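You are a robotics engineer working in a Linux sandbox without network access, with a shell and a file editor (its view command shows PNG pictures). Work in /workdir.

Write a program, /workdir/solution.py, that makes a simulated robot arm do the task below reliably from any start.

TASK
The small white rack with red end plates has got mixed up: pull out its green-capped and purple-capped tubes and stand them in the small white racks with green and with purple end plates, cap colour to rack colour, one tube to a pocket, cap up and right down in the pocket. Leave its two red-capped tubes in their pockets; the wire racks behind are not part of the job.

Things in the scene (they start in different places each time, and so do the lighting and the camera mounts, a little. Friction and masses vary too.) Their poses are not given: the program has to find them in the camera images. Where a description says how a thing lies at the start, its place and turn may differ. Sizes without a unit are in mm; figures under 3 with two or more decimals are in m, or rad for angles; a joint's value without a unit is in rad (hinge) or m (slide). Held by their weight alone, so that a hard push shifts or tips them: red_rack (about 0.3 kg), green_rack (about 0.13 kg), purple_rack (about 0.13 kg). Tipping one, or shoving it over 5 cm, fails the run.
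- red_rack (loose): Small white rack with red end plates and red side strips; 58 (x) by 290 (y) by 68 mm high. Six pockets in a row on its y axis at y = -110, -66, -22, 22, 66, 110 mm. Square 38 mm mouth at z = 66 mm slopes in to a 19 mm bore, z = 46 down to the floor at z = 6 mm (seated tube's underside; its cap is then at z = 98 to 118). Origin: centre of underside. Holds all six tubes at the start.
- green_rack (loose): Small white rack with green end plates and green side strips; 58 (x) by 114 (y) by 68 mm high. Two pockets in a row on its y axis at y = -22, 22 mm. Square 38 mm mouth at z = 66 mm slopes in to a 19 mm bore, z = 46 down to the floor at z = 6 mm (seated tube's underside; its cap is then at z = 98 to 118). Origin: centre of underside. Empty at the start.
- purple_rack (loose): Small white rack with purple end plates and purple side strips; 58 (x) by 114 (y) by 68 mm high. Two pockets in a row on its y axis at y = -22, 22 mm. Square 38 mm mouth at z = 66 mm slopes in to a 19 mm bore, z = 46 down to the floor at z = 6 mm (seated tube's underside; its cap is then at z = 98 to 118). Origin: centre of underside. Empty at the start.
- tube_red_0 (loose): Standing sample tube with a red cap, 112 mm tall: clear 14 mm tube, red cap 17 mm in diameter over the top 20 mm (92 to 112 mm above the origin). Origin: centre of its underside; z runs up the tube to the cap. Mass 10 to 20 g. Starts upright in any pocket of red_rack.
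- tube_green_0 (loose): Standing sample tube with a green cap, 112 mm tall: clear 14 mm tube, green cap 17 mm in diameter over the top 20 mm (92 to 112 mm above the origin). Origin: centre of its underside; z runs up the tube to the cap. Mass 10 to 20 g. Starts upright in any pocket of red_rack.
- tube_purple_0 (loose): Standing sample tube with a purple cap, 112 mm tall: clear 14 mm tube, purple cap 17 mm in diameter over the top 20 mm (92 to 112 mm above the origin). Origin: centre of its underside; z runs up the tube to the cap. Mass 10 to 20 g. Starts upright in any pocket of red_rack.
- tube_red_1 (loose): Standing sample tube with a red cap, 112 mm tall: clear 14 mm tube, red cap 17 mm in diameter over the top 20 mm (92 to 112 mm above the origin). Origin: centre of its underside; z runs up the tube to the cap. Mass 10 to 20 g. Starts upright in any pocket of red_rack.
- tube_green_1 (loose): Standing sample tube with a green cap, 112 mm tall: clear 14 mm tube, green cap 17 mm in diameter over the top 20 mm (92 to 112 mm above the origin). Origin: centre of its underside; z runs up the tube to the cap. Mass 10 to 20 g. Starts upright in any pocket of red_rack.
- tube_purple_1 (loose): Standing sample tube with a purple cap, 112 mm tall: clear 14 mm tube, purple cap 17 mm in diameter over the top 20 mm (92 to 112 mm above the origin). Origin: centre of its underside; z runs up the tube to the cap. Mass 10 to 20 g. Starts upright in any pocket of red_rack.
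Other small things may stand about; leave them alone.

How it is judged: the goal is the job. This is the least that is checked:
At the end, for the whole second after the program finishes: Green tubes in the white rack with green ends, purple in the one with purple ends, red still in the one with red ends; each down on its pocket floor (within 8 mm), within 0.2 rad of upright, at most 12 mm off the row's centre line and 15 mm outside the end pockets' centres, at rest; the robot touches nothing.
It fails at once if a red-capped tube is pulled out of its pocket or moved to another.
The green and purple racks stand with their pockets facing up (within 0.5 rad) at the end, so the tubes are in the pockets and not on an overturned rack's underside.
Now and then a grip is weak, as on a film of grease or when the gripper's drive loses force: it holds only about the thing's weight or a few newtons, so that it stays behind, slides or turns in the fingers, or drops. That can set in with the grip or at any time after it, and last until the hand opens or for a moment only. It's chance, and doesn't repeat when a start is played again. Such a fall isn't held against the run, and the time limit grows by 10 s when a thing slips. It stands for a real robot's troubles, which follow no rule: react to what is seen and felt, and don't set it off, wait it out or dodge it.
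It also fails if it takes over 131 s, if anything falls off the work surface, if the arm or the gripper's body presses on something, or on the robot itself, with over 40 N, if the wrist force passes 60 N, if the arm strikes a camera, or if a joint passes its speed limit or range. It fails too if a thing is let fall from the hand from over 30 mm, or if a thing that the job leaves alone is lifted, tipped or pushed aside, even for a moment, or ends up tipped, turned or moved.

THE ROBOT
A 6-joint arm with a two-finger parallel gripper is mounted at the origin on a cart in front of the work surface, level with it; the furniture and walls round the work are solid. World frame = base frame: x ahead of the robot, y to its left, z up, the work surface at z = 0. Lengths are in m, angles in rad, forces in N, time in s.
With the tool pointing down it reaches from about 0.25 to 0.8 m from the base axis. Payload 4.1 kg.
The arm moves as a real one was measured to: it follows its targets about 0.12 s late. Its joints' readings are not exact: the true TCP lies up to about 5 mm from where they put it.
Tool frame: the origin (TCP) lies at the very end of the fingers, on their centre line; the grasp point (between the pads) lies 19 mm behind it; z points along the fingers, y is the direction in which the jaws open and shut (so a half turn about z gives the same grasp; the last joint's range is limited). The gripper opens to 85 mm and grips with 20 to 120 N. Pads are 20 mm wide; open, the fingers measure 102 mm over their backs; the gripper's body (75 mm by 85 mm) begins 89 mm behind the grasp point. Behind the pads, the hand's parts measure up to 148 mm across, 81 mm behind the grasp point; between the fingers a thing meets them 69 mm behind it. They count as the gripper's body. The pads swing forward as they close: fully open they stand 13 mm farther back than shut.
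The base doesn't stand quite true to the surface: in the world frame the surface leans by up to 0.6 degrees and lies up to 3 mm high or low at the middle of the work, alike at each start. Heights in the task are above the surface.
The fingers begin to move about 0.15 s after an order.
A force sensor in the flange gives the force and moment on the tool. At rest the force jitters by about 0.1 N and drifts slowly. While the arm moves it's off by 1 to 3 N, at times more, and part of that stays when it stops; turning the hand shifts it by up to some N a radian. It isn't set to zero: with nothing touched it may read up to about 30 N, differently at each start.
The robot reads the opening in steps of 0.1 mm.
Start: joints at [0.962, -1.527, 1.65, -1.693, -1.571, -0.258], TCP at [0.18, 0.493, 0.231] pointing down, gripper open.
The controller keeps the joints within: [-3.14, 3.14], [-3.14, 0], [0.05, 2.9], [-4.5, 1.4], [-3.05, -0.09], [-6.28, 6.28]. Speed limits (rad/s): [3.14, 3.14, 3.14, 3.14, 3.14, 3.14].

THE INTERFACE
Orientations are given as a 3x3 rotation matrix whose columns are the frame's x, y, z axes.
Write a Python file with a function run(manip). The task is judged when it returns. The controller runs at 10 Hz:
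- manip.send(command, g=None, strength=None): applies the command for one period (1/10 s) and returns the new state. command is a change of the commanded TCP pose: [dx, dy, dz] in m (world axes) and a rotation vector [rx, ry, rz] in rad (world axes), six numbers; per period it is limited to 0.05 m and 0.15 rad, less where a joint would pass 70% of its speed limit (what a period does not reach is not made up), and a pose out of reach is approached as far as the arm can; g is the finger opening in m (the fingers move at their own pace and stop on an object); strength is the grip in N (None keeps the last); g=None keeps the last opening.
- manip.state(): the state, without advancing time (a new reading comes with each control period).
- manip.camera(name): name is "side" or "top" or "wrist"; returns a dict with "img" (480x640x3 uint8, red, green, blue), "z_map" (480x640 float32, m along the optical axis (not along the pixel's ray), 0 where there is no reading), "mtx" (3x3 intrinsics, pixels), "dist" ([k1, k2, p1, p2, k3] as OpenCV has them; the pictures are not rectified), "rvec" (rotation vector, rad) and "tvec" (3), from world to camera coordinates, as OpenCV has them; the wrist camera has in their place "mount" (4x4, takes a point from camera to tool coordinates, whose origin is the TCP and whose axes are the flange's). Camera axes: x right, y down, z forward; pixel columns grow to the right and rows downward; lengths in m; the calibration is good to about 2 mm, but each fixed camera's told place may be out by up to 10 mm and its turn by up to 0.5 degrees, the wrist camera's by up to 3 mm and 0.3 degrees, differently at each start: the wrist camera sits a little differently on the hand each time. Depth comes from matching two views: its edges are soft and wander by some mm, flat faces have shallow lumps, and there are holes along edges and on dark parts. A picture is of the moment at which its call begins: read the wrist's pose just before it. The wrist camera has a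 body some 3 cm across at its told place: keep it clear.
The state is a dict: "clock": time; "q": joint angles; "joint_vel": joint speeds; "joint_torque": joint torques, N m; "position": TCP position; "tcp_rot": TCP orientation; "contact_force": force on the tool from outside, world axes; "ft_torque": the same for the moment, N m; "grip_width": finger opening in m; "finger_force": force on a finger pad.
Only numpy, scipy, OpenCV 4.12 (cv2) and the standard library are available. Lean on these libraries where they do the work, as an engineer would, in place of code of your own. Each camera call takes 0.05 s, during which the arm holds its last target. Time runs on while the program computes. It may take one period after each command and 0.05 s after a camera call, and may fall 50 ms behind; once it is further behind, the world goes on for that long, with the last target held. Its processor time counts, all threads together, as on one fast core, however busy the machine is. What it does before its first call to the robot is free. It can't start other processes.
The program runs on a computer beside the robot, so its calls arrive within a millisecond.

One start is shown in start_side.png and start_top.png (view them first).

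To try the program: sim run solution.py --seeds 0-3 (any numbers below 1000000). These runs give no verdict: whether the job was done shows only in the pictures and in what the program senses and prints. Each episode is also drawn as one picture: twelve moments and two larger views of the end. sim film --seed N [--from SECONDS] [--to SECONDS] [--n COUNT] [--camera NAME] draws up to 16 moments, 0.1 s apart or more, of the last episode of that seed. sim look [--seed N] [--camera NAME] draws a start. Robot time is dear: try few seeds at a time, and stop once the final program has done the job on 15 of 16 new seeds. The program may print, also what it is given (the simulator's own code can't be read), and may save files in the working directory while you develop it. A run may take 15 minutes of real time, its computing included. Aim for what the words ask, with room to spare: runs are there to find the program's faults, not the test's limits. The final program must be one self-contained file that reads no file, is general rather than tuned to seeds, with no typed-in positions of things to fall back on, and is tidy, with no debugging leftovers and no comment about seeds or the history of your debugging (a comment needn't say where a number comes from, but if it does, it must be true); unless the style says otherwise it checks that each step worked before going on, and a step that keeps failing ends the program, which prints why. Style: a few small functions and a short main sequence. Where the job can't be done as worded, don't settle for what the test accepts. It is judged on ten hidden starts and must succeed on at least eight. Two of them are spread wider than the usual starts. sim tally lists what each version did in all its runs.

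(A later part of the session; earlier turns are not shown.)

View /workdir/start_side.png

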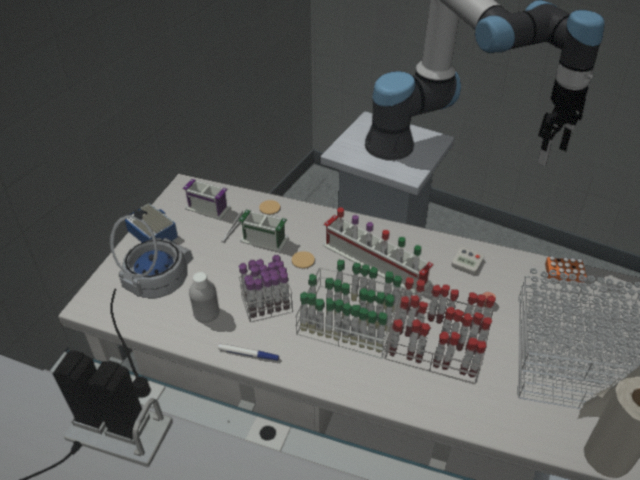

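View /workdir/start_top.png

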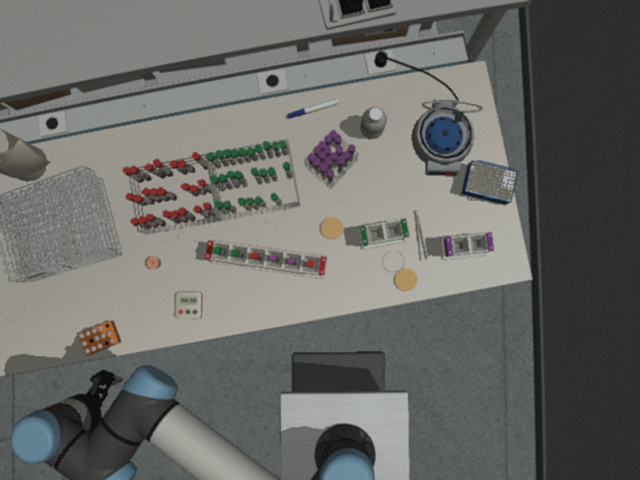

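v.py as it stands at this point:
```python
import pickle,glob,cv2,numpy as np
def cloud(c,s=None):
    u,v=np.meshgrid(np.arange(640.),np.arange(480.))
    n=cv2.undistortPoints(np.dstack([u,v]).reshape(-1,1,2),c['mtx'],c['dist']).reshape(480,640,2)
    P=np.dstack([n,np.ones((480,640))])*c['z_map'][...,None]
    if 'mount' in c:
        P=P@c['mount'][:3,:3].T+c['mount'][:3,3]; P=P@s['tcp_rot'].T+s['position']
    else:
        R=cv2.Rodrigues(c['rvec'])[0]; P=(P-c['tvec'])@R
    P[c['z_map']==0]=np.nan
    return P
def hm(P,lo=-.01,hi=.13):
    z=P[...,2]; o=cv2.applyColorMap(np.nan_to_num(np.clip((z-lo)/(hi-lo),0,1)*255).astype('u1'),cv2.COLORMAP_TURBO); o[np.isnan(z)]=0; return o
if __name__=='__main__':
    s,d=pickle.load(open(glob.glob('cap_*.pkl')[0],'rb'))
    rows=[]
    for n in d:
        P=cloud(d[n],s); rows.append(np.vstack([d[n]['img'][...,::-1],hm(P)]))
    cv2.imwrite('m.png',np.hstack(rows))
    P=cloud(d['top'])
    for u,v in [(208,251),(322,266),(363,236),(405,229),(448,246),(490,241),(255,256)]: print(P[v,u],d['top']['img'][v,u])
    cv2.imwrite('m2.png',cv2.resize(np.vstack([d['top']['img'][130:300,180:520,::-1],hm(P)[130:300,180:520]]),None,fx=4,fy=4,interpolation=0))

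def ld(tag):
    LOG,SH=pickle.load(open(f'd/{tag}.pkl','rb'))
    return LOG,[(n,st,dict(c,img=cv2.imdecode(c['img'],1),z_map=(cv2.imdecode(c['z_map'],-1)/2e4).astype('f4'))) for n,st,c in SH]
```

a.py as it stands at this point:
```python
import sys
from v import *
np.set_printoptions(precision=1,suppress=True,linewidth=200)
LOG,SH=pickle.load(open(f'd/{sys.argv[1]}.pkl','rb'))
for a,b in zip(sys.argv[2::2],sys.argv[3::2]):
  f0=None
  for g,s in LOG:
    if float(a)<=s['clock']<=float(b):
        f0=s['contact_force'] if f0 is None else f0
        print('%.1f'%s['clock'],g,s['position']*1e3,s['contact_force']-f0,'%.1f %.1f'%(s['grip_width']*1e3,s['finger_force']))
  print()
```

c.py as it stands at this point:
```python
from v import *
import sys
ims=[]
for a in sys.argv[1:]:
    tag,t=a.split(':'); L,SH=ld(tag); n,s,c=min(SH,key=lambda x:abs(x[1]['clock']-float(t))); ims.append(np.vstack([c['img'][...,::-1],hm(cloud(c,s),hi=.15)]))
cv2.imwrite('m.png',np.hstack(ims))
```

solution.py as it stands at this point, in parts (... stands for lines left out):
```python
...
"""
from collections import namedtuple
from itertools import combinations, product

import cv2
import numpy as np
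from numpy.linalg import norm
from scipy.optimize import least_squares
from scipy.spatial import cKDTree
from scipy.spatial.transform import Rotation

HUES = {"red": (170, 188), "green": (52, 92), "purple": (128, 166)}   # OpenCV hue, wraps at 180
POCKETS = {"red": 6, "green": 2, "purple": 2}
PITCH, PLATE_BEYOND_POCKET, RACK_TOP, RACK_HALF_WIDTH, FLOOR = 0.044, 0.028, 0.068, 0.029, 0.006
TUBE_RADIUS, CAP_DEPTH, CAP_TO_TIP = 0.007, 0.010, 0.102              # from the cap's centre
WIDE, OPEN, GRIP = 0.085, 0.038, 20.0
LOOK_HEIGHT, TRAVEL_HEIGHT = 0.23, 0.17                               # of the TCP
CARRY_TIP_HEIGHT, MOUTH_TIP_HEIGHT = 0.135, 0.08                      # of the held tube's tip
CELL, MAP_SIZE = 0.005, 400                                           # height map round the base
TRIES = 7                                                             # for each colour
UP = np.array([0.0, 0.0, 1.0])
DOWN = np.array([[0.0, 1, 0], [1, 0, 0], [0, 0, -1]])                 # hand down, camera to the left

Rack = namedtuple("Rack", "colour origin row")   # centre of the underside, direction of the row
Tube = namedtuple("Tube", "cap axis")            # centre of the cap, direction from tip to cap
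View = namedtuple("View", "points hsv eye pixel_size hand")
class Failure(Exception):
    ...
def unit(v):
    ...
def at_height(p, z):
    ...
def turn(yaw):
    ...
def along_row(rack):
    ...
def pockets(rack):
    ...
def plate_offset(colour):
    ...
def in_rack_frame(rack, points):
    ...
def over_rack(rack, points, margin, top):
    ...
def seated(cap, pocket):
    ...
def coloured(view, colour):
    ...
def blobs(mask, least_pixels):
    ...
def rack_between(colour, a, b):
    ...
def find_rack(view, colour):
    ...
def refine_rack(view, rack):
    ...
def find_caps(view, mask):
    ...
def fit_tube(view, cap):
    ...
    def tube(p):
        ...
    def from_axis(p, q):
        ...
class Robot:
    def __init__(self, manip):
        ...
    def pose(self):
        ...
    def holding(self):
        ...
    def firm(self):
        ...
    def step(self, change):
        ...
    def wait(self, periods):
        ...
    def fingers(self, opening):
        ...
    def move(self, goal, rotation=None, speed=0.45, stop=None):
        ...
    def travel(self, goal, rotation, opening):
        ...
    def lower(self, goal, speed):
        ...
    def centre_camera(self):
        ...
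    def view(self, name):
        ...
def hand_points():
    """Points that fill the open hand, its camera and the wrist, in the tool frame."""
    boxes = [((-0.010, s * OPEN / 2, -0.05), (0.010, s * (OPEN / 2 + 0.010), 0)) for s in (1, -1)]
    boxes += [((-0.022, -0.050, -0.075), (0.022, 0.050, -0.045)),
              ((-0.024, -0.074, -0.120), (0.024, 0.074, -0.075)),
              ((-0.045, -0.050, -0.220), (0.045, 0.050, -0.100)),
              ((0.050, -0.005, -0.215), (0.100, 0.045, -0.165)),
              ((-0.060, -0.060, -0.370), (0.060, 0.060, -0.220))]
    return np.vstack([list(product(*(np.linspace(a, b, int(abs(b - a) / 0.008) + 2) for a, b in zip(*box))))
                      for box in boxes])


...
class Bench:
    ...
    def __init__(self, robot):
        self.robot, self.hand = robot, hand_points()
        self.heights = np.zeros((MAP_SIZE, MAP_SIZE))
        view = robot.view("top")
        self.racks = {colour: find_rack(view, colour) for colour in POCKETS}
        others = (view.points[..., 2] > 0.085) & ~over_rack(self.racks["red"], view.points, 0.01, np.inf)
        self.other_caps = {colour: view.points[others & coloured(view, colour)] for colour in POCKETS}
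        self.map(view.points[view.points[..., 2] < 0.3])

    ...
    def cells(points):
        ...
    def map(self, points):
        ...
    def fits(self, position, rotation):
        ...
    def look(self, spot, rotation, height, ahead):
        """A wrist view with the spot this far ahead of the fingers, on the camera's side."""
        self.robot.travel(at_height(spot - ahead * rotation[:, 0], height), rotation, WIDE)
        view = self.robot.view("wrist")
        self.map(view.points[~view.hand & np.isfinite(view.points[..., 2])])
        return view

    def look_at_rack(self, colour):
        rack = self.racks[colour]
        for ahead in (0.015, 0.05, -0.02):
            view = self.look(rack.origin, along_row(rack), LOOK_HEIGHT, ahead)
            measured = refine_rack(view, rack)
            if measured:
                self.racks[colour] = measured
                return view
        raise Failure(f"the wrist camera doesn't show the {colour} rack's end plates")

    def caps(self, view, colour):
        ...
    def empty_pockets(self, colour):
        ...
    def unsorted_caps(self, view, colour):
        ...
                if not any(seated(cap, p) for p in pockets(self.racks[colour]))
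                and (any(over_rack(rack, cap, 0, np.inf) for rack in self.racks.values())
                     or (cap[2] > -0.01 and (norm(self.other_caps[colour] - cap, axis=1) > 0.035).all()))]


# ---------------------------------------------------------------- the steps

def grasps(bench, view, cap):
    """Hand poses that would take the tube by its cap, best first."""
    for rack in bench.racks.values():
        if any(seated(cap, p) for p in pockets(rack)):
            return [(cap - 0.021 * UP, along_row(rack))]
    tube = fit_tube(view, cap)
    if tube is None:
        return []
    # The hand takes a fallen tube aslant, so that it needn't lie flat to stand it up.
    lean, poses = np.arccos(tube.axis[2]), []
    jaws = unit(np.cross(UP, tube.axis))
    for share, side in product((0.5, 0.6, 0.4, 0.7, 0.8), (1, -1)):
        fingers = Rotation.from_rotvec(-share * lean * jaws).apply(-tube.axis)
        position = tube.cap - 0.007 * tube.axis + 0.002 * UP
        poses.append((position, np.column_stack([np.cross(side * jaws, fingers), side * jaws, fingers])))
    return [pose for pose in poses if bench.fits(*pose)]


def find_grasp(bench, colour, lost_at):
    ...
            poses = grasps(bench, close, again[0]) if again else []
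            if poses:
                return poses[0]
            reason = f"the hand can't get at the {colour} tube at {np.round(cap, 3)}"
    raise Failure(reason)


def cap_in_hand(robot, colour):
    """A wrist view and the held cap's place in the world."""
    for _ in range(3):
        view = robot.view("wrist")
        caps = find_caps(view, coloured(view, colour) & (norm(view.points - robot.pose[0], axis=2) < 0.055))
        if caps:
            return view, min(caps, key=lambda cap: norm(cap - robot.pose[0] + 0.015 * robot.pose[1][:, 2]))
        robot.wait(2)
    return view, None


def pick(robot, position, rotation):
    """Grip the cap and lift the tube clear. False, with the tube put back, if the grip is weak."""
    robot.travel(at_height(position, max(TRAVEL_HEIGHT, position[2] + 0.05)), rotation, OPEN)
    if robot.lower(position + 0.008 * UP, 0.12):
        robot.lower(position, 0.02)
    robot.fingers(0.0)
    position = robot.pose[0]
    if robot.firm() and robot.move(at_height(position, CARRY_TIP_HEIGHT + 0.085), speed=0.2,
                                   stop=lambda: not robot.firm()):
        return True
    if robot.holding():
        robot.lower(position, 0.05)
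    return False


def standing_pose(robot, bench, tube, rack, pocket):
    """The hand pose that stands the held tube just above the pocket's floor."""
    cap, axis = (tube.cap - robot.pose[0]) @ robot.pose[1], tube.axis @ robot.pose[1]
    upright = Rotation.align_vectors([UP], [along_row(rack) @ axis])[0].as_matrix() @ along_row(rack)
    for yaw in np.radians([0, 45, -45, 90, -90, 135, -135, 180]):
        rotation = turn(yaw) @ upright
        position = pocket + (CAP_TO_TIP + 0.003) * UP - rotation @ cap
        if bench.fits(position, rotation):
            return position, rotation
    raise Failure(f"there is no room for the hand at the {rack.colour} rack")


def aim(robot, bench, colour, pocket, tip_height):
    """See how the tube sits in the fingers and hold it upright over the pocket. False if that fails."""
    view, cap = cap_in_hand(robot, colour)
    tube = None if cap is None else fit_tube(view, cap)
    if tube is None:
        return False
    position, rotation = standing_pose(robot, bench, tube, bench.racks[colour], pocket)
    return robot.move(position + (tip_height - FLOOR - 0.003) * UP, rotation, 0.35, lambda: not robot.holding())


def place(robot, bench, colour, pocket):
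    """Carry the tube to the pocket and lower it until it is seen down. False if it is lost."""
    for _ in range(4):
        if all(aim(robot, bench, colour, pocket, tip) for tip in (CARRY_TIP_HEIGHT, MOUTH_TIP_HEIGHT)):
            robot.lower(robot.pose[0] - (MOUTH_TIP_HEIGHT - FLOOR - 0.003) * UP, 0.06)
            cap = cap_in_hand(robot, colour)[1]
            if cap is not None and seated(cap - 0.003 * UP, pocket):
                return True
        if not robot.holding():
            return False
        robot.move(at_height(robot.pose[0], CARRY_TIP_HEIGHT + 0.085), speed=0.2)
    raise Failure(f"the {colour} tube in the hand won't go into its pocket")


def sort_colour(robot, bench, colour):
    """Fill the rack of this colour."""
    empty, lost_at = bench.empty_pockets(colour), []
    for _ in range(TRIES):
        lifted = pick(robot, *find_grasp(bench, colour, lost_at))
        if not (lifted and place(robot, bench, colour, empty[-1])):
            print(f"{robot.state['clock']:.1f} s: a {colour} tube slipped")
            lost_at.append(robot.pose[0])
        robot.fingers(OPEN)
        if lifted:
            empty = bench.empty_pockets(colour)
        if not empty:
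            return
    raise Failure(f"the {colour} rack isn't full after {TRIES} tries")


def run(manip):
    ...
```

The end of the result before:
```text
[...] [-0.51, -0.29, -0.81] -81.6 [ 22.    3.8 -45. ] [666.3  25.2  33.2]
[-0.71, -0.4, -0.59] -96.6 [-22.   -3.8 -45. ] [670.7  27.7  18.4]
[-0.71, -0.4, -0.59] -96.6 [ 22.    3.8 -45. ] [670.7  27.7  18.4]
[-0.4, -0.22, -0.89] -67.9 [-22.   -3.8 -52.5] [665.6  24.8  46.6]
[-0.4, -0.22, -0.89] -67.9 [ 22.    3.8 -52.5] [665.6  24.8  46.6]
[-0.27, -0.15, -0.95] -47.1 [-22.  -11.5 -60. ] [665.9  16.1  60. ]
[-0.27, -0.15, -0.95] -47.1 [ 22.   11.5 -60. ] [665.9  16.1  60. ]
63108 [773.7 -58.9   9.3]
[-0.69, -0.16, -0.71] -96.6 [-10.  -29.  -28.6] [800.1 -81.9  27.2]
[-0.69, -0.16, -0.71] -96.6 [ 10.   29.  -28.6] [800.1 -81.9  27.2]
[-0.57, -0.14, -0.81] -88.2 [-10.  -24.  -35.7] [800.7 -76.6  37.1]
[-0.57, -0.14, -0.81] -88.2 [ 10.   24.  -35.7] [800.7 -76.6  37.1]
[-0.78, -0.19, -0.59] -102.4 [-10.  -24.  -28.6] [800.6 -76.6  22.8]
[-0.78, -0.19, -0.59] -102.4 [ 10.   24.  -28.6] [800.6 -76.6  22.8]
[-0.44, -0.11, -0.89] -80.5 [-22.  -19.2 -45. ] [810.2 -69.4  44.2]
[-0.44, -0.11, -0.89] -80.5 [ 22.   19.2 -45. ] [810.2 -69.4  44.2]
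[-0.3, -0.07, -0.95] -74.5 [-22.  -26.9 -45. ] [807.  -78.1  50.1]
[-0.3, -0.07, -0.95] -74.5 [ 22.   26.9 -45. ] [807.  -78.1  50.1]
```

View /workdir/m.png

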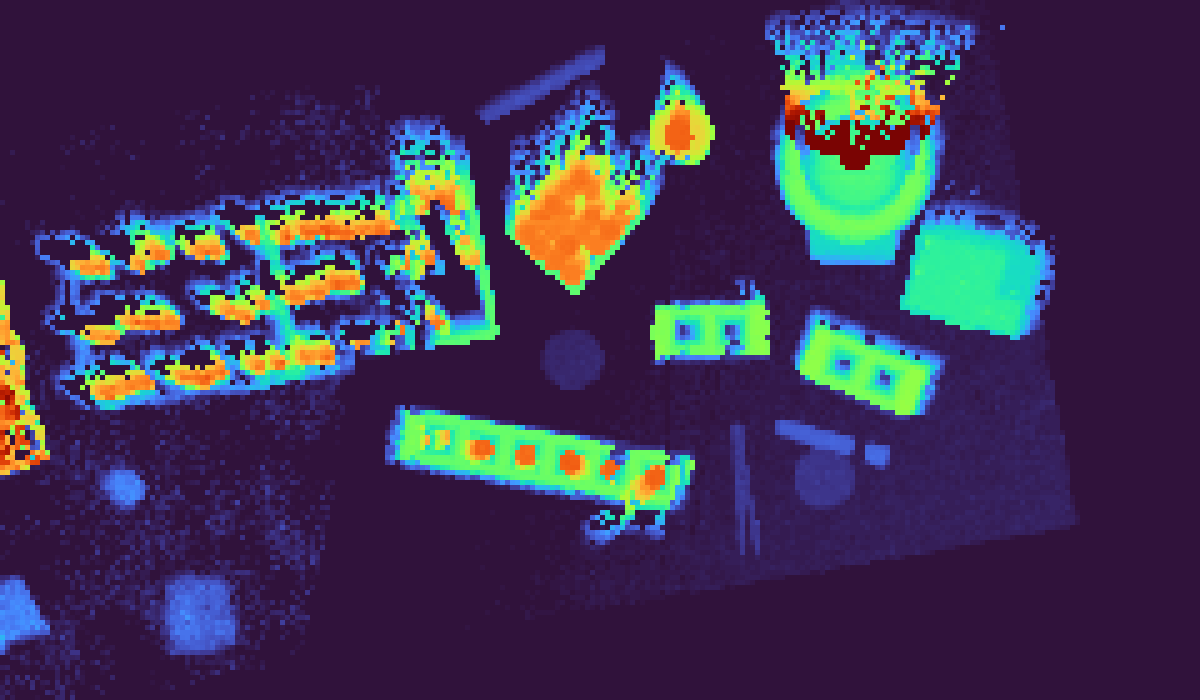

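```bash
cd /workdir; cat > f.py <<'E'
from v import *
out,log=pickle.load(open('w.pkl','rb'))
for i in (3,5):
    s,c=out[i]; T=((cloud(c,s)-s['position'])@s['tcp_rot'])[cv2.erode(((c['z_map']<.2)).astype('u1'),np.ones((7,7)))>0]; T=T[np.isfinite(T[:,0])]*1e3
    print(s['grip_width'])
    for z in range(0,130,10):
        q=T[(T[:,2]<-z)&(T[:,2]>-z-10)]
        if len(q): print(z,len(q),np.percentile(q[:,1],[.5,99.5]).round(),np.percentile(q[:,0],99.5).round())
E
python3 f.py
```

```text
0.04995
10 134 [-29.  30.] 9.0
20 303 [-35.  31.] 9.0
30 418 [-29.  31.] 9.0
40 536 [-31.  36.] 9.0
50 919 [-37.  37.] 9.0
60 1615 [-38.  38.] 9.0
70 775 [-64.  37.] 11.0
80 1941 [-55.  54.] 13.0
90 7865 [-57.  57.] 13.0
100 5834 [-59.  59.] 16.0
110 10047 [-58.  62.] 17.0
120 8120 [-52.  64.] 18.0
0.017316
0 1334 [ 13. 175.] 143.0
10 2436 [-14. 142.] 135.0
20 6559 [-13. 146.] 134.0
30 411 [-18.  15.] 10.0
40 537 [-19.  20.] 10.0
50 981 [-21.  20.] 9.0
60 1130 [-21.  21.] 9.0
70 626 [-54.  27.] 12.0
80 3154 [-44.  40.] 13.0
90 6702 [-46.  45.] 13.0
100 6180 [-52.  52.] 16.0
110 10708 [-55.  57.] 17.0
120 8783 [-51.  62.] 18.0
```

```bash
cd /workdir; python3 - <<'E'
s=open('solution.py').read()
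def R(a,b):
    global s
    assert s.count(a)==1,a
    s=s.replace(a,b)
def B(a,b,new):
    global s
    i=s.index(a); j=s.index(b,i); s=s[:i]+new+s[j:]
R("0.085, 0.038, 20.0","0.085, 0.034, 20.0")
R("from scipy.optimize","from scipy.ndimage import maximum_filter, minimum_filter\nfrom scipy.optimize")
B("    boxes = [((-0.010","              ((-0.045",'''    boxes = [((-0.010, s * OPEN / 2, -0.07), (0.010, s * (OPEN / 2 + 0.011), 0)) for s in (1, -1)]
    boxes += [((-0.024, -0.070, -0.120), (0.024, 0.070, -0.068)),
''')
R("np.zeros((MAP_SIZE, MAP_SIZE))","np.full((MAP_SIZE, MAP_SIZE), -1.0)")
B("    def fits","    def look_at_rack",'''    def highest(self, spot, radius):
        (x0, x1), (y0, y1) = self.cells(np.array([spot - radius, spot + radius]))
        return self.heights[x0:x1 + 1, y0:y1 + 1].max()

    def fits(self, position, rotation):
        """Whether the arm reaches this pose and the hand can come straight down to it."""
        points = position + self.hand @ rotation.T
        wrist = position - 0.31 * rotation[:, 2]
        forearm_end = wrist - 0.1 * unit(np.cross(rotation[:, 2], np.cross(UP, wrist)))
        return (0.27 < norm(wrist[:2]) and norm(wrist - 0.16 * UP) < 0.83
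                and forearm_end[2] - 0.07 > max(self.highest(forearm_end, 0.12), 0)
                and (points[:, 2] - self.heights[self.cells(points)]).min() > -0.004)

    def bare_places(self):
        """Ways a tube could lie on the bare bench, those amid the racks first."""
        bare = (maximum_filter(self.heights, 11) - minimum_filter(self.heights, 11) < 0.0035) & (self.heights > -0.02)
        spots = np.column_stack([(np.argwhere(bare) - MAP_SIZE / 2) * CELL, self.heights[bare] + TUBE_RADIUS])
        middle = np.mean([rack.origin for rack in self.racks.values()], axis=0)
        for cap, yaw in product(spots[norm(spots - middle, axis=1).argsort()][::5], np.arange(8) * np.pi / 4):
            axis = turn(yaw)[:, 0]
            if bare[self.cells(cap - np.outer((0.045, 0.09), axis))].all():
                yield Tube(cap, axis)

    def look(self, spot, rotation, height, ahead):
        """A wrist view with the spot this far ahead of the fingers, on the camera's side."""
        position = spot - ahead * rotation[:, 0]
        self.robot.travel(at_height(position, max(height, self.highest(position, 0.08) + 0.02)), rotation, WIDE)
        view = self.robot.view("wrist")
        self.map(view.points[~view.hand & (norm(view.points[..., :2] - position[:2], axis=2) < 0.16)])
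        return view

''')
B("def grasps","def cap_in_hand",'''def hand_on(tube, below_cap, angle, side):
    """The hand pose on a fallen tube, the fingers at this angle to it and just clear of the bench."""
    jaws = unit(np.cross(UP, tube.axis))
    fingers = Rotation.from_rotvec(-angle * jaws).apply(-tube.axis)
    position = tube.cap - below_cap * tube.axis + (0.010 * norm(fingers[:2]) - 0.004) * UP
    return position, np.column_stack([np.cross(side * jaws, fingers), side * jaws, fingers])


def slanted_grasp(bench, tube):
    """A pose that takes a fallen tube aslant, so that the hand needn't lie flat to stand it up."""
    lean = np.arccos(tube.axis[2])
    poses = (hand_on(tube, 0.007, share * lean, side) for side, share in product((1, -1), (0.5, 0.6, 0.4)))
    return next((pose for pose in poses if bench.fits(*pose)), None)


def plan_grasp(bench, view, cap):
    """Where to take the tube and, if it has to be moved into the open first, where to lay it. Or None."""
    for rack in bench.racks.values():
        if any(seated(cap, p) for p in pockets(rack)):
            return (cap - 0.021 * UP, along_row(rack)), None
    tube = fit_tube(view, cap)
    if tube is None:
        return None
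    if pose := slanted_grasp(bench, tube):
        return pose, None
    place = next((place for place in bench.bare_places() if slanted_grasp(bench, place)), None)
    for below_cap, angle, side in product((0.05, 0.035, 0.07, 0.09, 0), np.radians([90, 110, 70]), (1, -1)):
        pose = hand_on(tube, below_cap, angle, side)
        if place and bench.fits(*pose) and bench.fits(*hand_on(place, below_cap, angle, side)):
            return pose, hand_on(place, below_cap, angle, side)
    return None


def find_grasp(bench, colour, lost_at):
    """Look for a tube to sort, first where one was last let go, and plan how to take it."""
    red, own = bench.racks["red"], bench.racks[colour]
    reason = f"no {colour} tube is to be seen outside its rack"
    for spot in lost_at[-1:] + [None] + lost_at[:-1] + [(red.origin + own.origin) / 2, own.origin]:
        view = bench.look_at_rack("red") if spot is None else bench.look(spot, DOWN, 0.28, 0.06)
        for cap in sorted(bench.unsorted_caps(view, colour), key=lambda c: c[2] + norm(c - own.origin) / 10):
            close = bench.look(cap, along_row(red), TRAVEL_HEIGHT, 0.03)
            again = [c for c in bench.unsorted_caps(close, colour) if norm(c - cap) < 0.015]
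            if plan := again and plan_grasp(bench, close, again[0]):
                return plan
            reason = f"the hand can't get at the {colour} tube at {np.round(cap, 3)}"
    raise Failure(reason)


''')
R('''def pick(robot, position, rotation):
    """Grip the cap and lift the tube clear. False, with the tube put back, if the grip is weak."""
    robot.travel(at_height(position, max(TRAVEL_HEIGHT, position[2] + 0.05)), rotation, OPEN)
    if robot.lower(position + 0.008 * UP, 0.12):
        robot.lower(position, 0.02)
''','''def come_down(robot, position, rotation, opening):
    robot.travel(at_height(position, max(TRAVEL_HEIGHT, position[2] + 0.05)), rotation, opening)
    if robot.lower(position + 0.008 * UP, 0.12):
        robot.lower(position, 0.02)


def pick(robot, position, rotation):
    """Grip the tube and lift it clear. False, with the tube put back, if the grip is weak."""
    come_down(robot, position, rotation, OPEN)
''')
R('''    return robot.move(position + (tip_height - FLOOR - 0.003) * UP, rotation, 0.35, lambda: not robot.holding())
''','''    goal = position + (tip_height - FLOOR - DROP) * UP
    if goal[2] > robot.pose[0][2] + 0.005:
        robot.move(at_height(robot.pose[0], goal[2]))
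    return robot.move(goal, rotation, 0.35, stop=lambda: not robot.holding())
''')
R("(CAP_TO_TIP + 0.003)","(CAP_TO_TIP + DROP)"); R("FLOOR - 0.003)","FLOOR - DROP)"); R("cap - 0.003 * UP","cap - DROP * UP")
s=s.replace("CARRY_TIP_HEIGHT + 0.085","LIFT_HEIGHT")
R("LOOK_HEIGHT, TRAVEL_HEIGHT = 0.23, 0.17                               #","LOOK_HEIGHT, LIFT_HEIGHT, TRAVEL_HEIGHT = 0.23, 0.22, 0.17            #")
R("CELL, MAP_SIZE =","DROP = 0.003                                                          # tip over the floor at release\nCELL, MAP_SIZE =")
B("        lifted = pick(robot, *find","        if not empty",'''        grasp, open_place = find_grasp(bench, colour, lost_at)
        lifted = pick(robot, *grasp)
        if lifted and open_place:
            come_down(robot, *open_place, 0.0)
            lost_at.append(robot.pose[0])
        elif not (lifted and place(robot, bench, colour, empty[-1])):
            print(f"{robot.state['clock']:.1f} s: a {colour} tube slipped")
            lost_at.append(robot.pose[0])
        robot.fingers(OPEN)
        if lifted and not open_place:
            empty = bench.empty_pockets(colour)
''')
open('solution.py','w').write(s)
E
cat solution.py tail.py drop.py > dbg2.py; sim run dbg2.py --seeds 10,11,13,14 | sed 's/array//g' | grep -v "refine_rack (\|caps in\|fit_tube ('cap', (\[ *[-0-9. ]*, *[-0-9. ]*, -2"
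```

```text
seed 10: ran (31.02 s, 0.57 s of it while the program computed)
  peaks (forces smoothed over 0.04 s; joint_speed as a share of its limit): {'wrist_N': 1.89, 'joint_speed': 0.43}
  printed:
    10.8 pick (True, ([0.4796, 0.0099, 0.0879]), ([ 0.,  0., -1.]))
    DROP 11.3833 0.6967562174261339 [ 0.514  -0.023   0.2192]
    12.7 place False
    12.7 s: a green tube slipped
    22.3 pick (True, ([0.5069, 0.2257, 0.0848]), ([ 0.,  0., -1.]))
    27.7 place True
    done: the green and purple tubes were seen seated in their racks
    WEAK at 11.8 [ 0.568  -0.0762  0.2168] [(0.0, 21.0), (0.0, 15.1), (0.0, 0.8), (0.0, 0.0), (0.0, 0.0), (0.0, 0.0), (0.0, 0.0), (0.0, 0.0), (0.0, 0.0), (0.0, 0.0)]
    WEAK at 12.2 [ 0.5696 -0.0777  0.217 ] [(0.0, 0.0), (0.0, 0.0), (0.0, 0.0), (0.0, 0.0), (0.0, 0.0), (0.0, 0.0), (0.0, 6.0), (0.0, 20.9), (0.0, 33.6), (0.0, 34.0)]
    tag 38857
seed 11: ran (102.17 s, 2.42 s of it while the program computed)
  peaks (forces smoothed over 0.04 s; joint_speed as a share of its limit): {'wrist_N': 2.85, 'joint_speed': 0.35}
  printed:
    11.4 pick (True, ([0.4872, 0.0301, 0.0858]), ([ 0.,  0., -1.]))
    DROP 12.025 0.2583845414692364 [ 0.5034 -0.0144  0.2196]
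    12.9 place False
    12.9 s: a green tube slipped
    16.2 fit_tube ('LYING', Tube(cap=([ 0.5502, -0.2066,  0.0094]), axis=([ 0.2457, -0.969 ,  0.0239])))
    23.6 pick (True, ([0.5108, 0.1589, 0.0865]), ([ 0.,  0., -1.]))
    29.2 place True
    33.1 fit_tube ('LYING', Tube(cap=([ 0.5503, -0.2065,  0.0096]), axis=([ 0.2434, -0.9696,  0.0251])))
    40.4 pick (True, ([ 0.5381, -0.158 ,  0.008 ]), ([ 0.089 , -0.3545, -0.9308]))
    48.7 fit_tube ('LYING', Tube(cap=([ 0.4049, -0.0647,  0.0084]), axis=([ 0.0062, -0.9994,  0.0329])))
    55.0 pick (False, ([ 0.4048, -0.0577,  0.0111]), ([-0.0043,  0.6954, -0.7186]))
    55.0 s: a green tube slipped
    58.8 fit_tube ('LYING', Tube(cap=([ 0.405 , -0.0727,  0.0081]), axis=([ 0.0241, -0.9994,  0.0244])))
    65.1 pick (False, ([ 0.4049, -0.0657,  0.0109]), ([-0.0169,  0.6982, -0.7157]))
    65.1 s: a green tube slipped
    69.1 fit_tube ('LYING', Tube(cap=([ 0.4044, -0.0727,  0.0081]), axis=([ 0.0306, -0.9992,  0.0255])))
    76.6 pick (True, ([ 0.4042, -0.0657,  0.0109]), ([-0.0214,  0.6977, -0.7161]))
    76.8 fit_tube ('cap', ([-2.7,  0.1,  0.2]), 'axis', ([-0.697, -0.017, -0.717]), 'tip', ([68.4,  1.8, 73.3]))
    80.0 fit_tube ('cap', ([-2.4, -0. ,  0.2]), 'axis', ([-0.699, -0.017, -0.715]), 'tip', ([68.9,  1.7, 73.1]))
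    84.5 fit_tube ('cap', ([-2.4, -0.1, -0. ]), 'axis', ([-0.696, -0.019, -0.717]), 'tip', ([68.6,  1.8, 73.2]))
    85.8 fit_tube ('cap', ([-2.4,  0. ,  0.1]), 'axis', ([-0.699, -0.017, -0.715]), 'tip', ([68.9,  1.8, 73. ]))
    90.3 fit_tube ('cap', ([-2.3,  0.2,  0.4]), 'axis', ([-0.699, -0.015, -0.715]), 'tip', ([69. ,  1.7, 73.3]))
    91.1 fit_tube ('cap', ([-2.3,  0. ,  0.3]), 'axis', ([-0.699, -0.018, -0.715]), 'tip', ([68.9,  1.8, 73.3]))
    95.6 fit_tube ('cap', ([-2.3, -0.1,  0.2]), 'axis', ([-0.699, -0.019, -0.715]), 'tip', ([69. ,  1.9, 73.2]))
    96.3 fit_tube ('cap', ([-2.4,  0.1,  0.4]), 'axis', ([-0.701, -0.017, -0.713]), 'tip', ([69.1,  1.9, 73.1]))
    stopped: the green tube in the hand won't go into its pocket
    WEAK at 12.4 [ 0.5406 -0.1185  0.2188] [(0.0, 21.0), (0.0, 15.1), (0.0, 0.8), (0.0, 0.0), (0.0, 0.0), (0.0, 0.0), (0.0, 0.0), (0.0, 6.0), (0.0, 20.9), (0.0, 33.6)]
    WEAK at 12.8 [ 0.568  -0.1977  0.2177] [(0.0, 0.0), (0.0, 0.0), (0.0, 0.0), (0.0, 6.0), (0.0, 20.9), (0.0, 33.6), (0.0, 34.0), (0.0, 34.0), (0.0, 40.0), (0.0, 54.9)]
    WEAK at 54.7 [ 0.4049 -0.0577  0.0478] [(0.0, 8.5), (0.0, 0.0), (0.0, 0.0), (0.0, 0.0), (0.0, 0.0), (0.0, 6.0), (0.0, 20.9), (0.0, 33.6), (0.0, 34.0), (0.0, 34.0)]
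    WEAK at 64.3 [ 0.4049 -0.0657  0.0112] [(1.6, 17.1), (0.2, 17.3), (0.6, 17.3), (0.6, 17.3), (0.6, 17.3), (0.7, 17.3), (0.7, 17.3), (0.7, 17.3), (0.7, 17.3), (0.7, 17.3)]
    tag 38308
seed 13: ran (42.96 s, 0.56 s of it while the program computed)
  peaks (forces smoothed over 0.04 s; joint_speed as a share of its limit): {'wrist_N': 2.41, 'joint_speed': 0.32}
  printed:
    10.0 pick (True, ([0.4397, 0.1196, 0.089 ]), ([ 0.,  0., -1.]))
    DROP 10.1083 0.12286116639214267 [0.4397 0.1196 0.2199]
    11.0 place False
    11.0 s: a green tube slipped
    19.7 pick (True, ([0.4479, 0.1277, 0.0889]), ([ 0.,  0., -1.]))
    24.3 place True
    34.4 pick (True, ([0.4515, 0.2494, 0.0897]), ([ 0.,  0., -1.]))
    39.6 place True
    done: the green and purple tubes were seen seated in their racks
    WEAK at 10.5 [0.4671 0.0936 0.2203] [(0.0, 21.0), (0.0, 15.1), (0.0, 0.8), (0.0, 0.0), (0.0, 0.0), (0.0, 0.0), (0.0, 0.0), (0.0, 6.0), (0.0, 20.9), (0.0, 33.6)]
    WEAK at 10.9 [0.5259 0.0361 0.2202] [(0.0, 0.0), (0.0, 0.0), (0.0, 0.0), (0.0, 6.0), (0.0, 20.9), (0.0, 33.6), (0.0, 34.0), (0.0, 34.0), (0.0, 40.0), (0.0, 54.9)]
    tag 63108
seed 14: ran (35.3 s, 0.75 s of it while the program computed)
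  peaks (forces smoothed over 0.04 s; joint_speed as a share of its limit): {'wrist_N': 25.75, 'joint_speed': 0.45}
  printed:
    12.6 pick (True, ([0.4982, 0.1996, 0.0892]), ([ 0.,  0., -1.]))
    DROP 13.6917 0.3746032602050427 [0.5091 0.0475 0.2205]
    14.6 place False
    14.6 s: a green tube slipped
    18.1 fit_tube ('LYING', Tube(cap=([ 0.4843, -0.1635,  0.0123]), axis=([-0.3063, -0.9517,  0.023 ])))
    24.1 pick (False, ([ 0.4864, -0.1568,  0.0139]), ([ 0.1778,  0.5524, -0.8144]))
    24.1 s: a green tube slipped
    28.0 fit_tube ('LYING', Tube(cap=([ 0.4841, -0.1633,  0.0122]), axis=([-0.305 , -0.9521,  0.0234])))
    stopped: the arm doesn't reach [ 0.487 -0.157  0.021]
    WEAK at 14.1 [ 0.518  -0.0798  0.2211] [(0.0, 21.0), (0.0, 15.1), (0.0, 0.8), (0.0, 0.0), (0.0, 0.0), (0.0, 0.0), (0.0, 0.0), (0.0, 6.0), (0.0, 20.9), (0.0, 33.6)]
    WEAK at 14.5 [ 0.5238 -0.1738  0.2212] [(0.0, 0.0), (0.0, 0.0), (0.0, 0.0), (0.0, 6.0), (0.0, 20.9), (0.0, 33.6), (0.0, 34.0), (0.0, 34.0), (0.0, 40.0), (0.0, 54.9)]
    tag 60565
seed 10 drawn, picture: /workdir/pics/film_19_10.png
seed 11 drawn, picture: /workdir/pics/film_19_11.png
seed 13 drawn, picture: /workdir/pics/film_19_13.png
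seed 14 drawn, picture: /workdir/pics/film_19_14.png
4 run
```

```bash
cd /workdir; python3 a.py 60565 21 24.2 31.5 36; python3 a.py 38308 53 55 80 85; python3 c.py 38308:83.3 38308:80 60565:18; sim film --seed 14 --from 20 --to 35 --n 12 --camera side;  sim film --seed 11 --from 52.5 --to 55 --n 12 --camera wrist
```

View /workdir/m.png

View /workdir/pics/film_19_14.png

```text
21.0 0.034 [ 486.4 -156.8   59.9] [0. 0. 0.] 34.0 0.0
21.1 0.034 [ 486.4 -156.8   50.8] [-0.1  0.7 -0.4] 34.0 0.0
21.2 0.034 [ 486.4 -156.8   42.6] [-0.6  0.4 -0.1] 34.0 0.0
21.3 0.034 [ 486.4 -156.8   35.7] [ 0.4  0.  -0.2] 34.0 0.0
21.4 0.034 [ 486.4 -156.8   30.1] [ 0.3 -0.4 -0.5] 34.0 0.0
21.5 0.034 [ 486.4 -156.7   25.9] [ 0.  -0.9 -0.2] 34.0 0.0
21.6 0.034 [ 486.4 -156.7   23.3] [ 0.1  0.5 -0.3] 34.0 0.0
21.7 0.034 [ 486.4 -156.7   22.2] [0.4 0.2 0.1] 34.0 0.0
21.8 0.034 [ 486.4 -156.8   22. ] [0.3 0.2 0.2] 34.0 0.0
21.9 0.034 [ 486.4 -156.8   22. ] [ 0.2 -0.2  0.3] 34.0 0.0
22.0 0.034 [ 486.4 -156.8   21.9] [0.1 0.  0.4] 34.0 0.0
22.1 0.034 [ 486.4 -156.8   21.6] [ 0.2 -0.1  0.3] 34.0 0.0
22.2 0.034 [ 486.5 -156.8   20.8] [-0.3  0.   2. ] 34.0 1.0
22.3 0.034 [ 486.8 -156.9   20. ] [-0.9 -1.  14.6] 34.0 7.1
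22.4 0.034 [ 487.3 -157.1   19.4] [-1.5 -1.4 24.7] 34.0 12.1
22.5 0.034 [ 487.4 -157.2   19.4] [-1.2 -1.3 25.8] 34.0 12.7
22.6 0.034 [ 487.5 -157.2   19.4] [-1.5 -1.4 25.9] 34.0 12.7
22.7 0.034 [ 487.4 -157.2   19.5] [-0.9 -1.1 22.7] 34.0 11.2
22.8 0.034 [ 487.1 -157.1   19.9] [-0.8 -0.2 14.7] 34.0 7.1
22.9 0.034 [ 486.8 -157.    20.3] [-0.6 -0.1  8.3] 34.0 4.1
23.0 0.034 [ 486.7 -156.9   20.3] [-0.8 -0.3  7.4] 34.0 3.6
23.1 0.034 [ 486.7 -156.9   20.3] [-0.7 -0.2  7.7] 34.0 3.6
23.2 0.034 [ 486.8 -156.9   20.4] [-0.7 -0.1  6.2] 34.0 3.0
23.3 0.034 [ 486.9 -157.    20.7] [-0.7 -0.1  3.2] 34.0 1.4
23.4 0.034 [ 487.1 -157.1   20.9] [-0.5 -0.1  1.2] 34.0 0.5
23.5 0.034 [ 487.2 -157.1   21. ] [-0.2  0.   0.7] 34.0 0.3
23.6 0.034 [ 487.2 -157.1   21. ] [-0.2 -0.2  0.6] 34.0 0.3
23.7 0.0 [ 487.2 -157.1   21. ] [-0.3  0.2  0.5] 34.0 0.3
23.8 0.0 [ 487.2 -157.1   21. ] [-1.   0.2  3.3] 28.1 1.8
23.9 0.0 [ 487.4 -157.2   21.3] [ 0.1 -0.4  3.2] 13.1 4.2
24.0 0.0 [ 487.3 -157.2   21.1] [-0.3 -0.3  1.4] 9.3 17.1
24.1 0.0 [ 487.3 -157.2   21.1] [-0.1 -0.2  1.5] 9.3 17.1

31.5 0.034 [ 486.2 -156.5   23.2] [0. 0. 0.] 34.0 0.0
31.6 0.034 [ 486.2 -156.5   22.1] [ 0.1  0.3 -0.1] 34.0 0.0
31.7 0.034 [ 486.2 -156.6   21.9] [0.4 0.3 0.3] 34.0 0.0
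31.8 0.034 [ 486.2 -156.6   21.8] [0.4 0.5 0. ] 34.0 0.0
31.9 0.034 [ 486.2 -156.6   21.8] [0.3 0.3 0.1] 34.0 0.0
32.0 0.034 [ 486.3 -156.6   21.4] [ 0.3  0.6 -0.2] 34.0 0.0
32.1 0.034 [ 486.3 -156.6   20.7] [-0.  0.  3.] 34.0 1.4
32.2 0.034 [ 486.7 -156.7   19.9] [-0.6 -1.  14.8] 34.0 7.3
32.3 0.034 [ 487.2 -156.9   19.4] [-0.2 -0.6 24.1] 34.0 12.1
32.4 0.034 [ 487.3 -157.    19.3] [-0.2 -0.3 25.3] 34.0 12.7
32.5 0.034 [ 487.4 -157.    19.3] [-0.1 -0.3 25.2] 34.0 12.7
32.6 0.034 [ 487.3 -156.9   19.4] [-0.1 -0.1 22.4] 34.0 11.2
32.7 0.034 [ 487.  -156.9   19.8] [-0.   0.2 14.3] 34.0 7.3
32.8 0.034 [ 486.7 -156.8   20.2] [-0.2 -0.   8.1] 34.0 4.4
32.9 0.034 [ 486.6 -156.7   20.2] [-0.1 -0.   7.3] 34.0 4.0
33.0 0.034 [ 486.6 -156.7   20.2] [ 0.3 -0.3  7.2] 34.0 4.0
33.1 0.034 [ 486.6 -156.7   20.3] [-0.1 -0.1  5.9] 34.0 3.4
33.2 0.034 [ 486.8 -156.8   20.6] [-0.1  0.3  2.7] 34.0 1.8
33.3 0.034 [ 487.  -156.8   20.8] [-0.   0.3  0.7] 34.0 0.7
33.4 0.034 [ 487.1 -156.9   20.9] [ 0.1 -0.   0.2] 34.0 0.6
33.5 0.034 [ 487.1 -156.9   20.9] [0.2 0.2 0.1] 34.0 0.6
33.6 0.034 [ 487.1 -156.9   20.9] [ 0.1  0.3 -0.2] 34.0 0.5
33.7 0.034 [ 487.2 -156.9   21. ] [ 0.2  0.1 -0.6] 34.0 0.2
33.8 0.034 [ 487.3 -157.    21.2] [ 0.1 -0.1 -0.9] 34.0 0.0
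33.9 0.034 [ 487.3 -157.    21.2] [-0. -0. -1.] 34.0 0.0
34.0 0.034 [ 487.3 -157.    21.2] [ 0.1  0.1 -0.8] 34.0 0.0

53.1 0.034 [404.8 -57.7  13.8] [0. 0. 0.] 34.0 0.0
53.2 0.034 [404.8 -57.7  12.5] [ 0.2 -0.1 -0.2] 34.0 0.0
53.3 0.034 [404.8 -57.7  11.6] [ 0.4 -0.5 -0.3] 34.0 0.0
53.4 0.034 [404.8 -57.7  11.2] [-0.  -0.2 -0.1] 34.0 0.0
53.5 0.034 [404.8 -57.7  11.1] [-0.2 -0.3 -0. ] 34.0 0.0
53.6 0.034 [404.8 -57.7  11.1] [-0.2 -0.2  0. ] 34.0 0.0
53.7 0.0 [404.8 -57.7  11.1] [-0.1 -0.2  0. ] 34.0 0.0
53.8 0.0 [404.8 -57.7  11.1] [-0.1 -0.3 -0. ] 28.1 0.0
53.9 0.0 [404.8 -57.7  11.1] [-0.1 -0.1  1. ] 14.9 22.7
54.0 0.0 [404.8 -57.7  11.2] [-0.1 -0.2  1.2] 14.9 22.6
54.1 0.0 [404.9 -57.7  11.2] [-0.3  0.   1. ] 14.9 22.6
54.2 0.0 [404.8 -57.7  11.4] [ 0.1 -0.2 -0.5] 14.9 22.6
54.3 0.0 [404.8 -57.6  13.2] [-0.3  0.3 -1.3] 14.9 22.6
54.4 0.0 [404.8 -57.6  17.7] [-0.4  0.4 -1.4] 14.9 22.6
54.5 0.0 [404.8 -57.7  25.1] [ 0.   0.5 -1.2] 14.9 22.4
54.6 0.0 [404.8 -57.7  35.2] [-0.3 -0.2 -1.2] 14.9 20.3
54.7 0.0 [404.9 -57.7  47.8] [ 0.6  0.1 -0.3] 8.5 0.0
54.8 0.0 [405.1 -57.9  59.4] [ 0.6 -0.2 -0.2] 0.0 0.0
54.9 0.0 [405.  -57.8  62.7] [ 0.  -0.3 -0.8] 0.0 0.0
55.0 0.0 [404.9 -57.7  63.2] [-0.2  0.2 -1.1] 0.0 0.0

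80.1 0.0 [ 569.8 -282.2  235.4] [0. 0. 0.] 14.9 22.6
80.2 0.0 [ 570.  -282.3  227.3] [0.8 0.  1. ] 14.9 22.6
80.3 0.0 [ 570.  -282.3  210.4] [ 0.8 -0.1 -1.5] 14.9 22.6
80.4 0.0 [ 569.7 -282.3  193.3] [-0.4  0.4 -2.1] 14.9 22.6
80.5 0.0 [ 569.6 -282.2  184.1] [-0.6  0.4 -2.3] 14.9 22.6
80.6 0.0 [ 569.7 -282.3  182.1] [-0.2  0.4 -1.7] 14.9 22.6
80.7 0.0 [ 569.7 -282.3  181.9] [-0.3  0.2 -1.6] 14.9 22.6
80.8 0.0 [ 569.8 -282.3  181.8] [-0.2  0.3 -1.4] 14.9 22.6
80.9 0.0 [ 569.8 -282.3  181.3] [-0.6 -0.  -1.3] 14.9 22.6
81.0 0.0 [ 569.8 -282.3  180. ] [-0.3  0.7 -1.3] 14.9 22.6
81.1 0.0 [ 569.8 -282.3  178. ] [-0.3  0.3 -0.9] 14.9 22.6
81.2 0.0 [ 569.8 -282.3  175.2] [-0.4 -0.  -1.2] 14.9 22.6
81.3 0.0 [ 569.8 -282.3  171.6] [ 0.2 -0.3 -0.9] 14.9 22.6
81.4 0.0 [ 569.8 -282.3  167.4] [-0.   0.3 -0.7] 14.9 22.6
81.5 0.0 [ 569.8 -282.3  162.7] [-0.7  0.5 -1.3] 14.9 22.6
81.6 0.0 [ 569.8 -282.3  157.7] [-0.3  0.1 -1.1] 14.9 22.6
81.7 0.0 [ 569.8 -282.3  152.3] [-0.   0.1 -1. ] 14.9 22.6
81.8 0.0 [ 569.8 -282.3  146.8] [-0.3  0.6 -0.5] 14.9 22.6
81.9 0.0 [ 569.8 -282.3  141.3] [ 0.2  0.5 -0.7] 14.9 22.6
82.0 0.0 [ 569.8 -282.3  135.9] [-0.5  0.7 -1.3] 14.9 22.6
82.1 0.0 [ 569.8 -282.3  130.8] [-0.3  0.1 -1.7] 14.9 22.6
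82.2 0.0 [ 569.8 -282.3  126. ] [-0.6  0.4 -1. ] 14.9 22.6
82.3 0.0 [ 569.7 -282.3  121.7] [ 0.3  0.6 -1.2] 14.9 22.6
82.4 0.0 [ 569.7 -282.3  118. ] [-0.4  0.3 -1.7] 14.9 22.6
82.5 0.0 [ 569.7 -282.3  115.1] [ 0.1  0.1 -1.6] 14.9 22.6
82.6 0.0 [ 569.7 -282.3  112.9] [ 0.4  0.8 -2. ] 14.9 22.6
82.7 0.0 [ 569.7 -282.3  111.5] [-0.1  0.9 -1.6] 14.9 22.6
82.8 0.0 [ 569.7 -282.3  111. ] [-0.2  0.7 -1.6] 14.9 22.6
82.9 0.0 [ 569.7 -282.3  110.8] [-0.1  0.7 -1.4] 14.9 22.6
83.0 0.0 [ 569.7 -282.3  110.8] [-0.4  0.7 -1.4] 14.9 22.6
83.1 0.0 [ 569.7 -282.3  111.3] [-0.4  1.  -1.8] 14.9 22.6
83.2 0.0 [ 569.6 -282.3  114.2] [ 0.2  0.2 -2.5] 14.9 22.6
83.3 0.0 [ 569.7 -282.3  121.4] [ 0.6  1.1 -3.3] 14.9 22.6
83.4 0.0 [ 569.7 -282.3  133. ] [-0.5  0.8 -2.6] 14.9 22.6
83.5 0.0 [ 569.8 -282.3  147.6] [ 0.3  0.9 -2. ] 14.9 22.6
83.6 0.0 [ 569.9 -282.4  164.1] [-0.4  1.1 -1.3] 14.9 22.6
83.7 0.0 [ 569.9 -282.4  180.6] [-0.6  0.4 -2.6] 14.9 22.6
83.8 0.0 [ 569.9 -282.4  195.7] [-0.   0.7 -2. ] 14.9 22.6
83.9 0.0 [ 569.9 -282.4  207.8] [ 0.3  0.1 -1. ] 14.9 22.6
84.0 0.0 [ 569.9 -282.4  215.8] [-0.9 -0.1 -1.7] 14.9 22.6
84.1 0.0 [ 569.8 -282.3  219.2] [-0.1 -0.1 -1.6] 14.9 22.6
84.2 0.0 [ 569.8 -282.3  219.9] [ 0.2  0.4 -1.6] 14.9 22.6
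84.3 0.0 [ 569.8 -282.3  220. ] [-0.   0.4 -2. ] 14.9 22.6
84.6 0.0 [ 569.7 -282.3  220.7] [-0.5  0.3 -1.9] 14.9 22.6
84.7 0.0 [ 569.7 -282.3  224.6] [-0.4  0.9 -2.6] 14.9 22.6
84.8 0.0 [ 569.8 -282.3  231.3] [ 0.3  0.3 -2. ] 14.9 22.6
84.9 0.0 [ 569.8 -282.3  235.6] [-0.2  0.6 -1.9] 14.9 22.6

picture: /workdir/pics/part_2_14.png
picture: /workdir/pics/part_3_11.png
```

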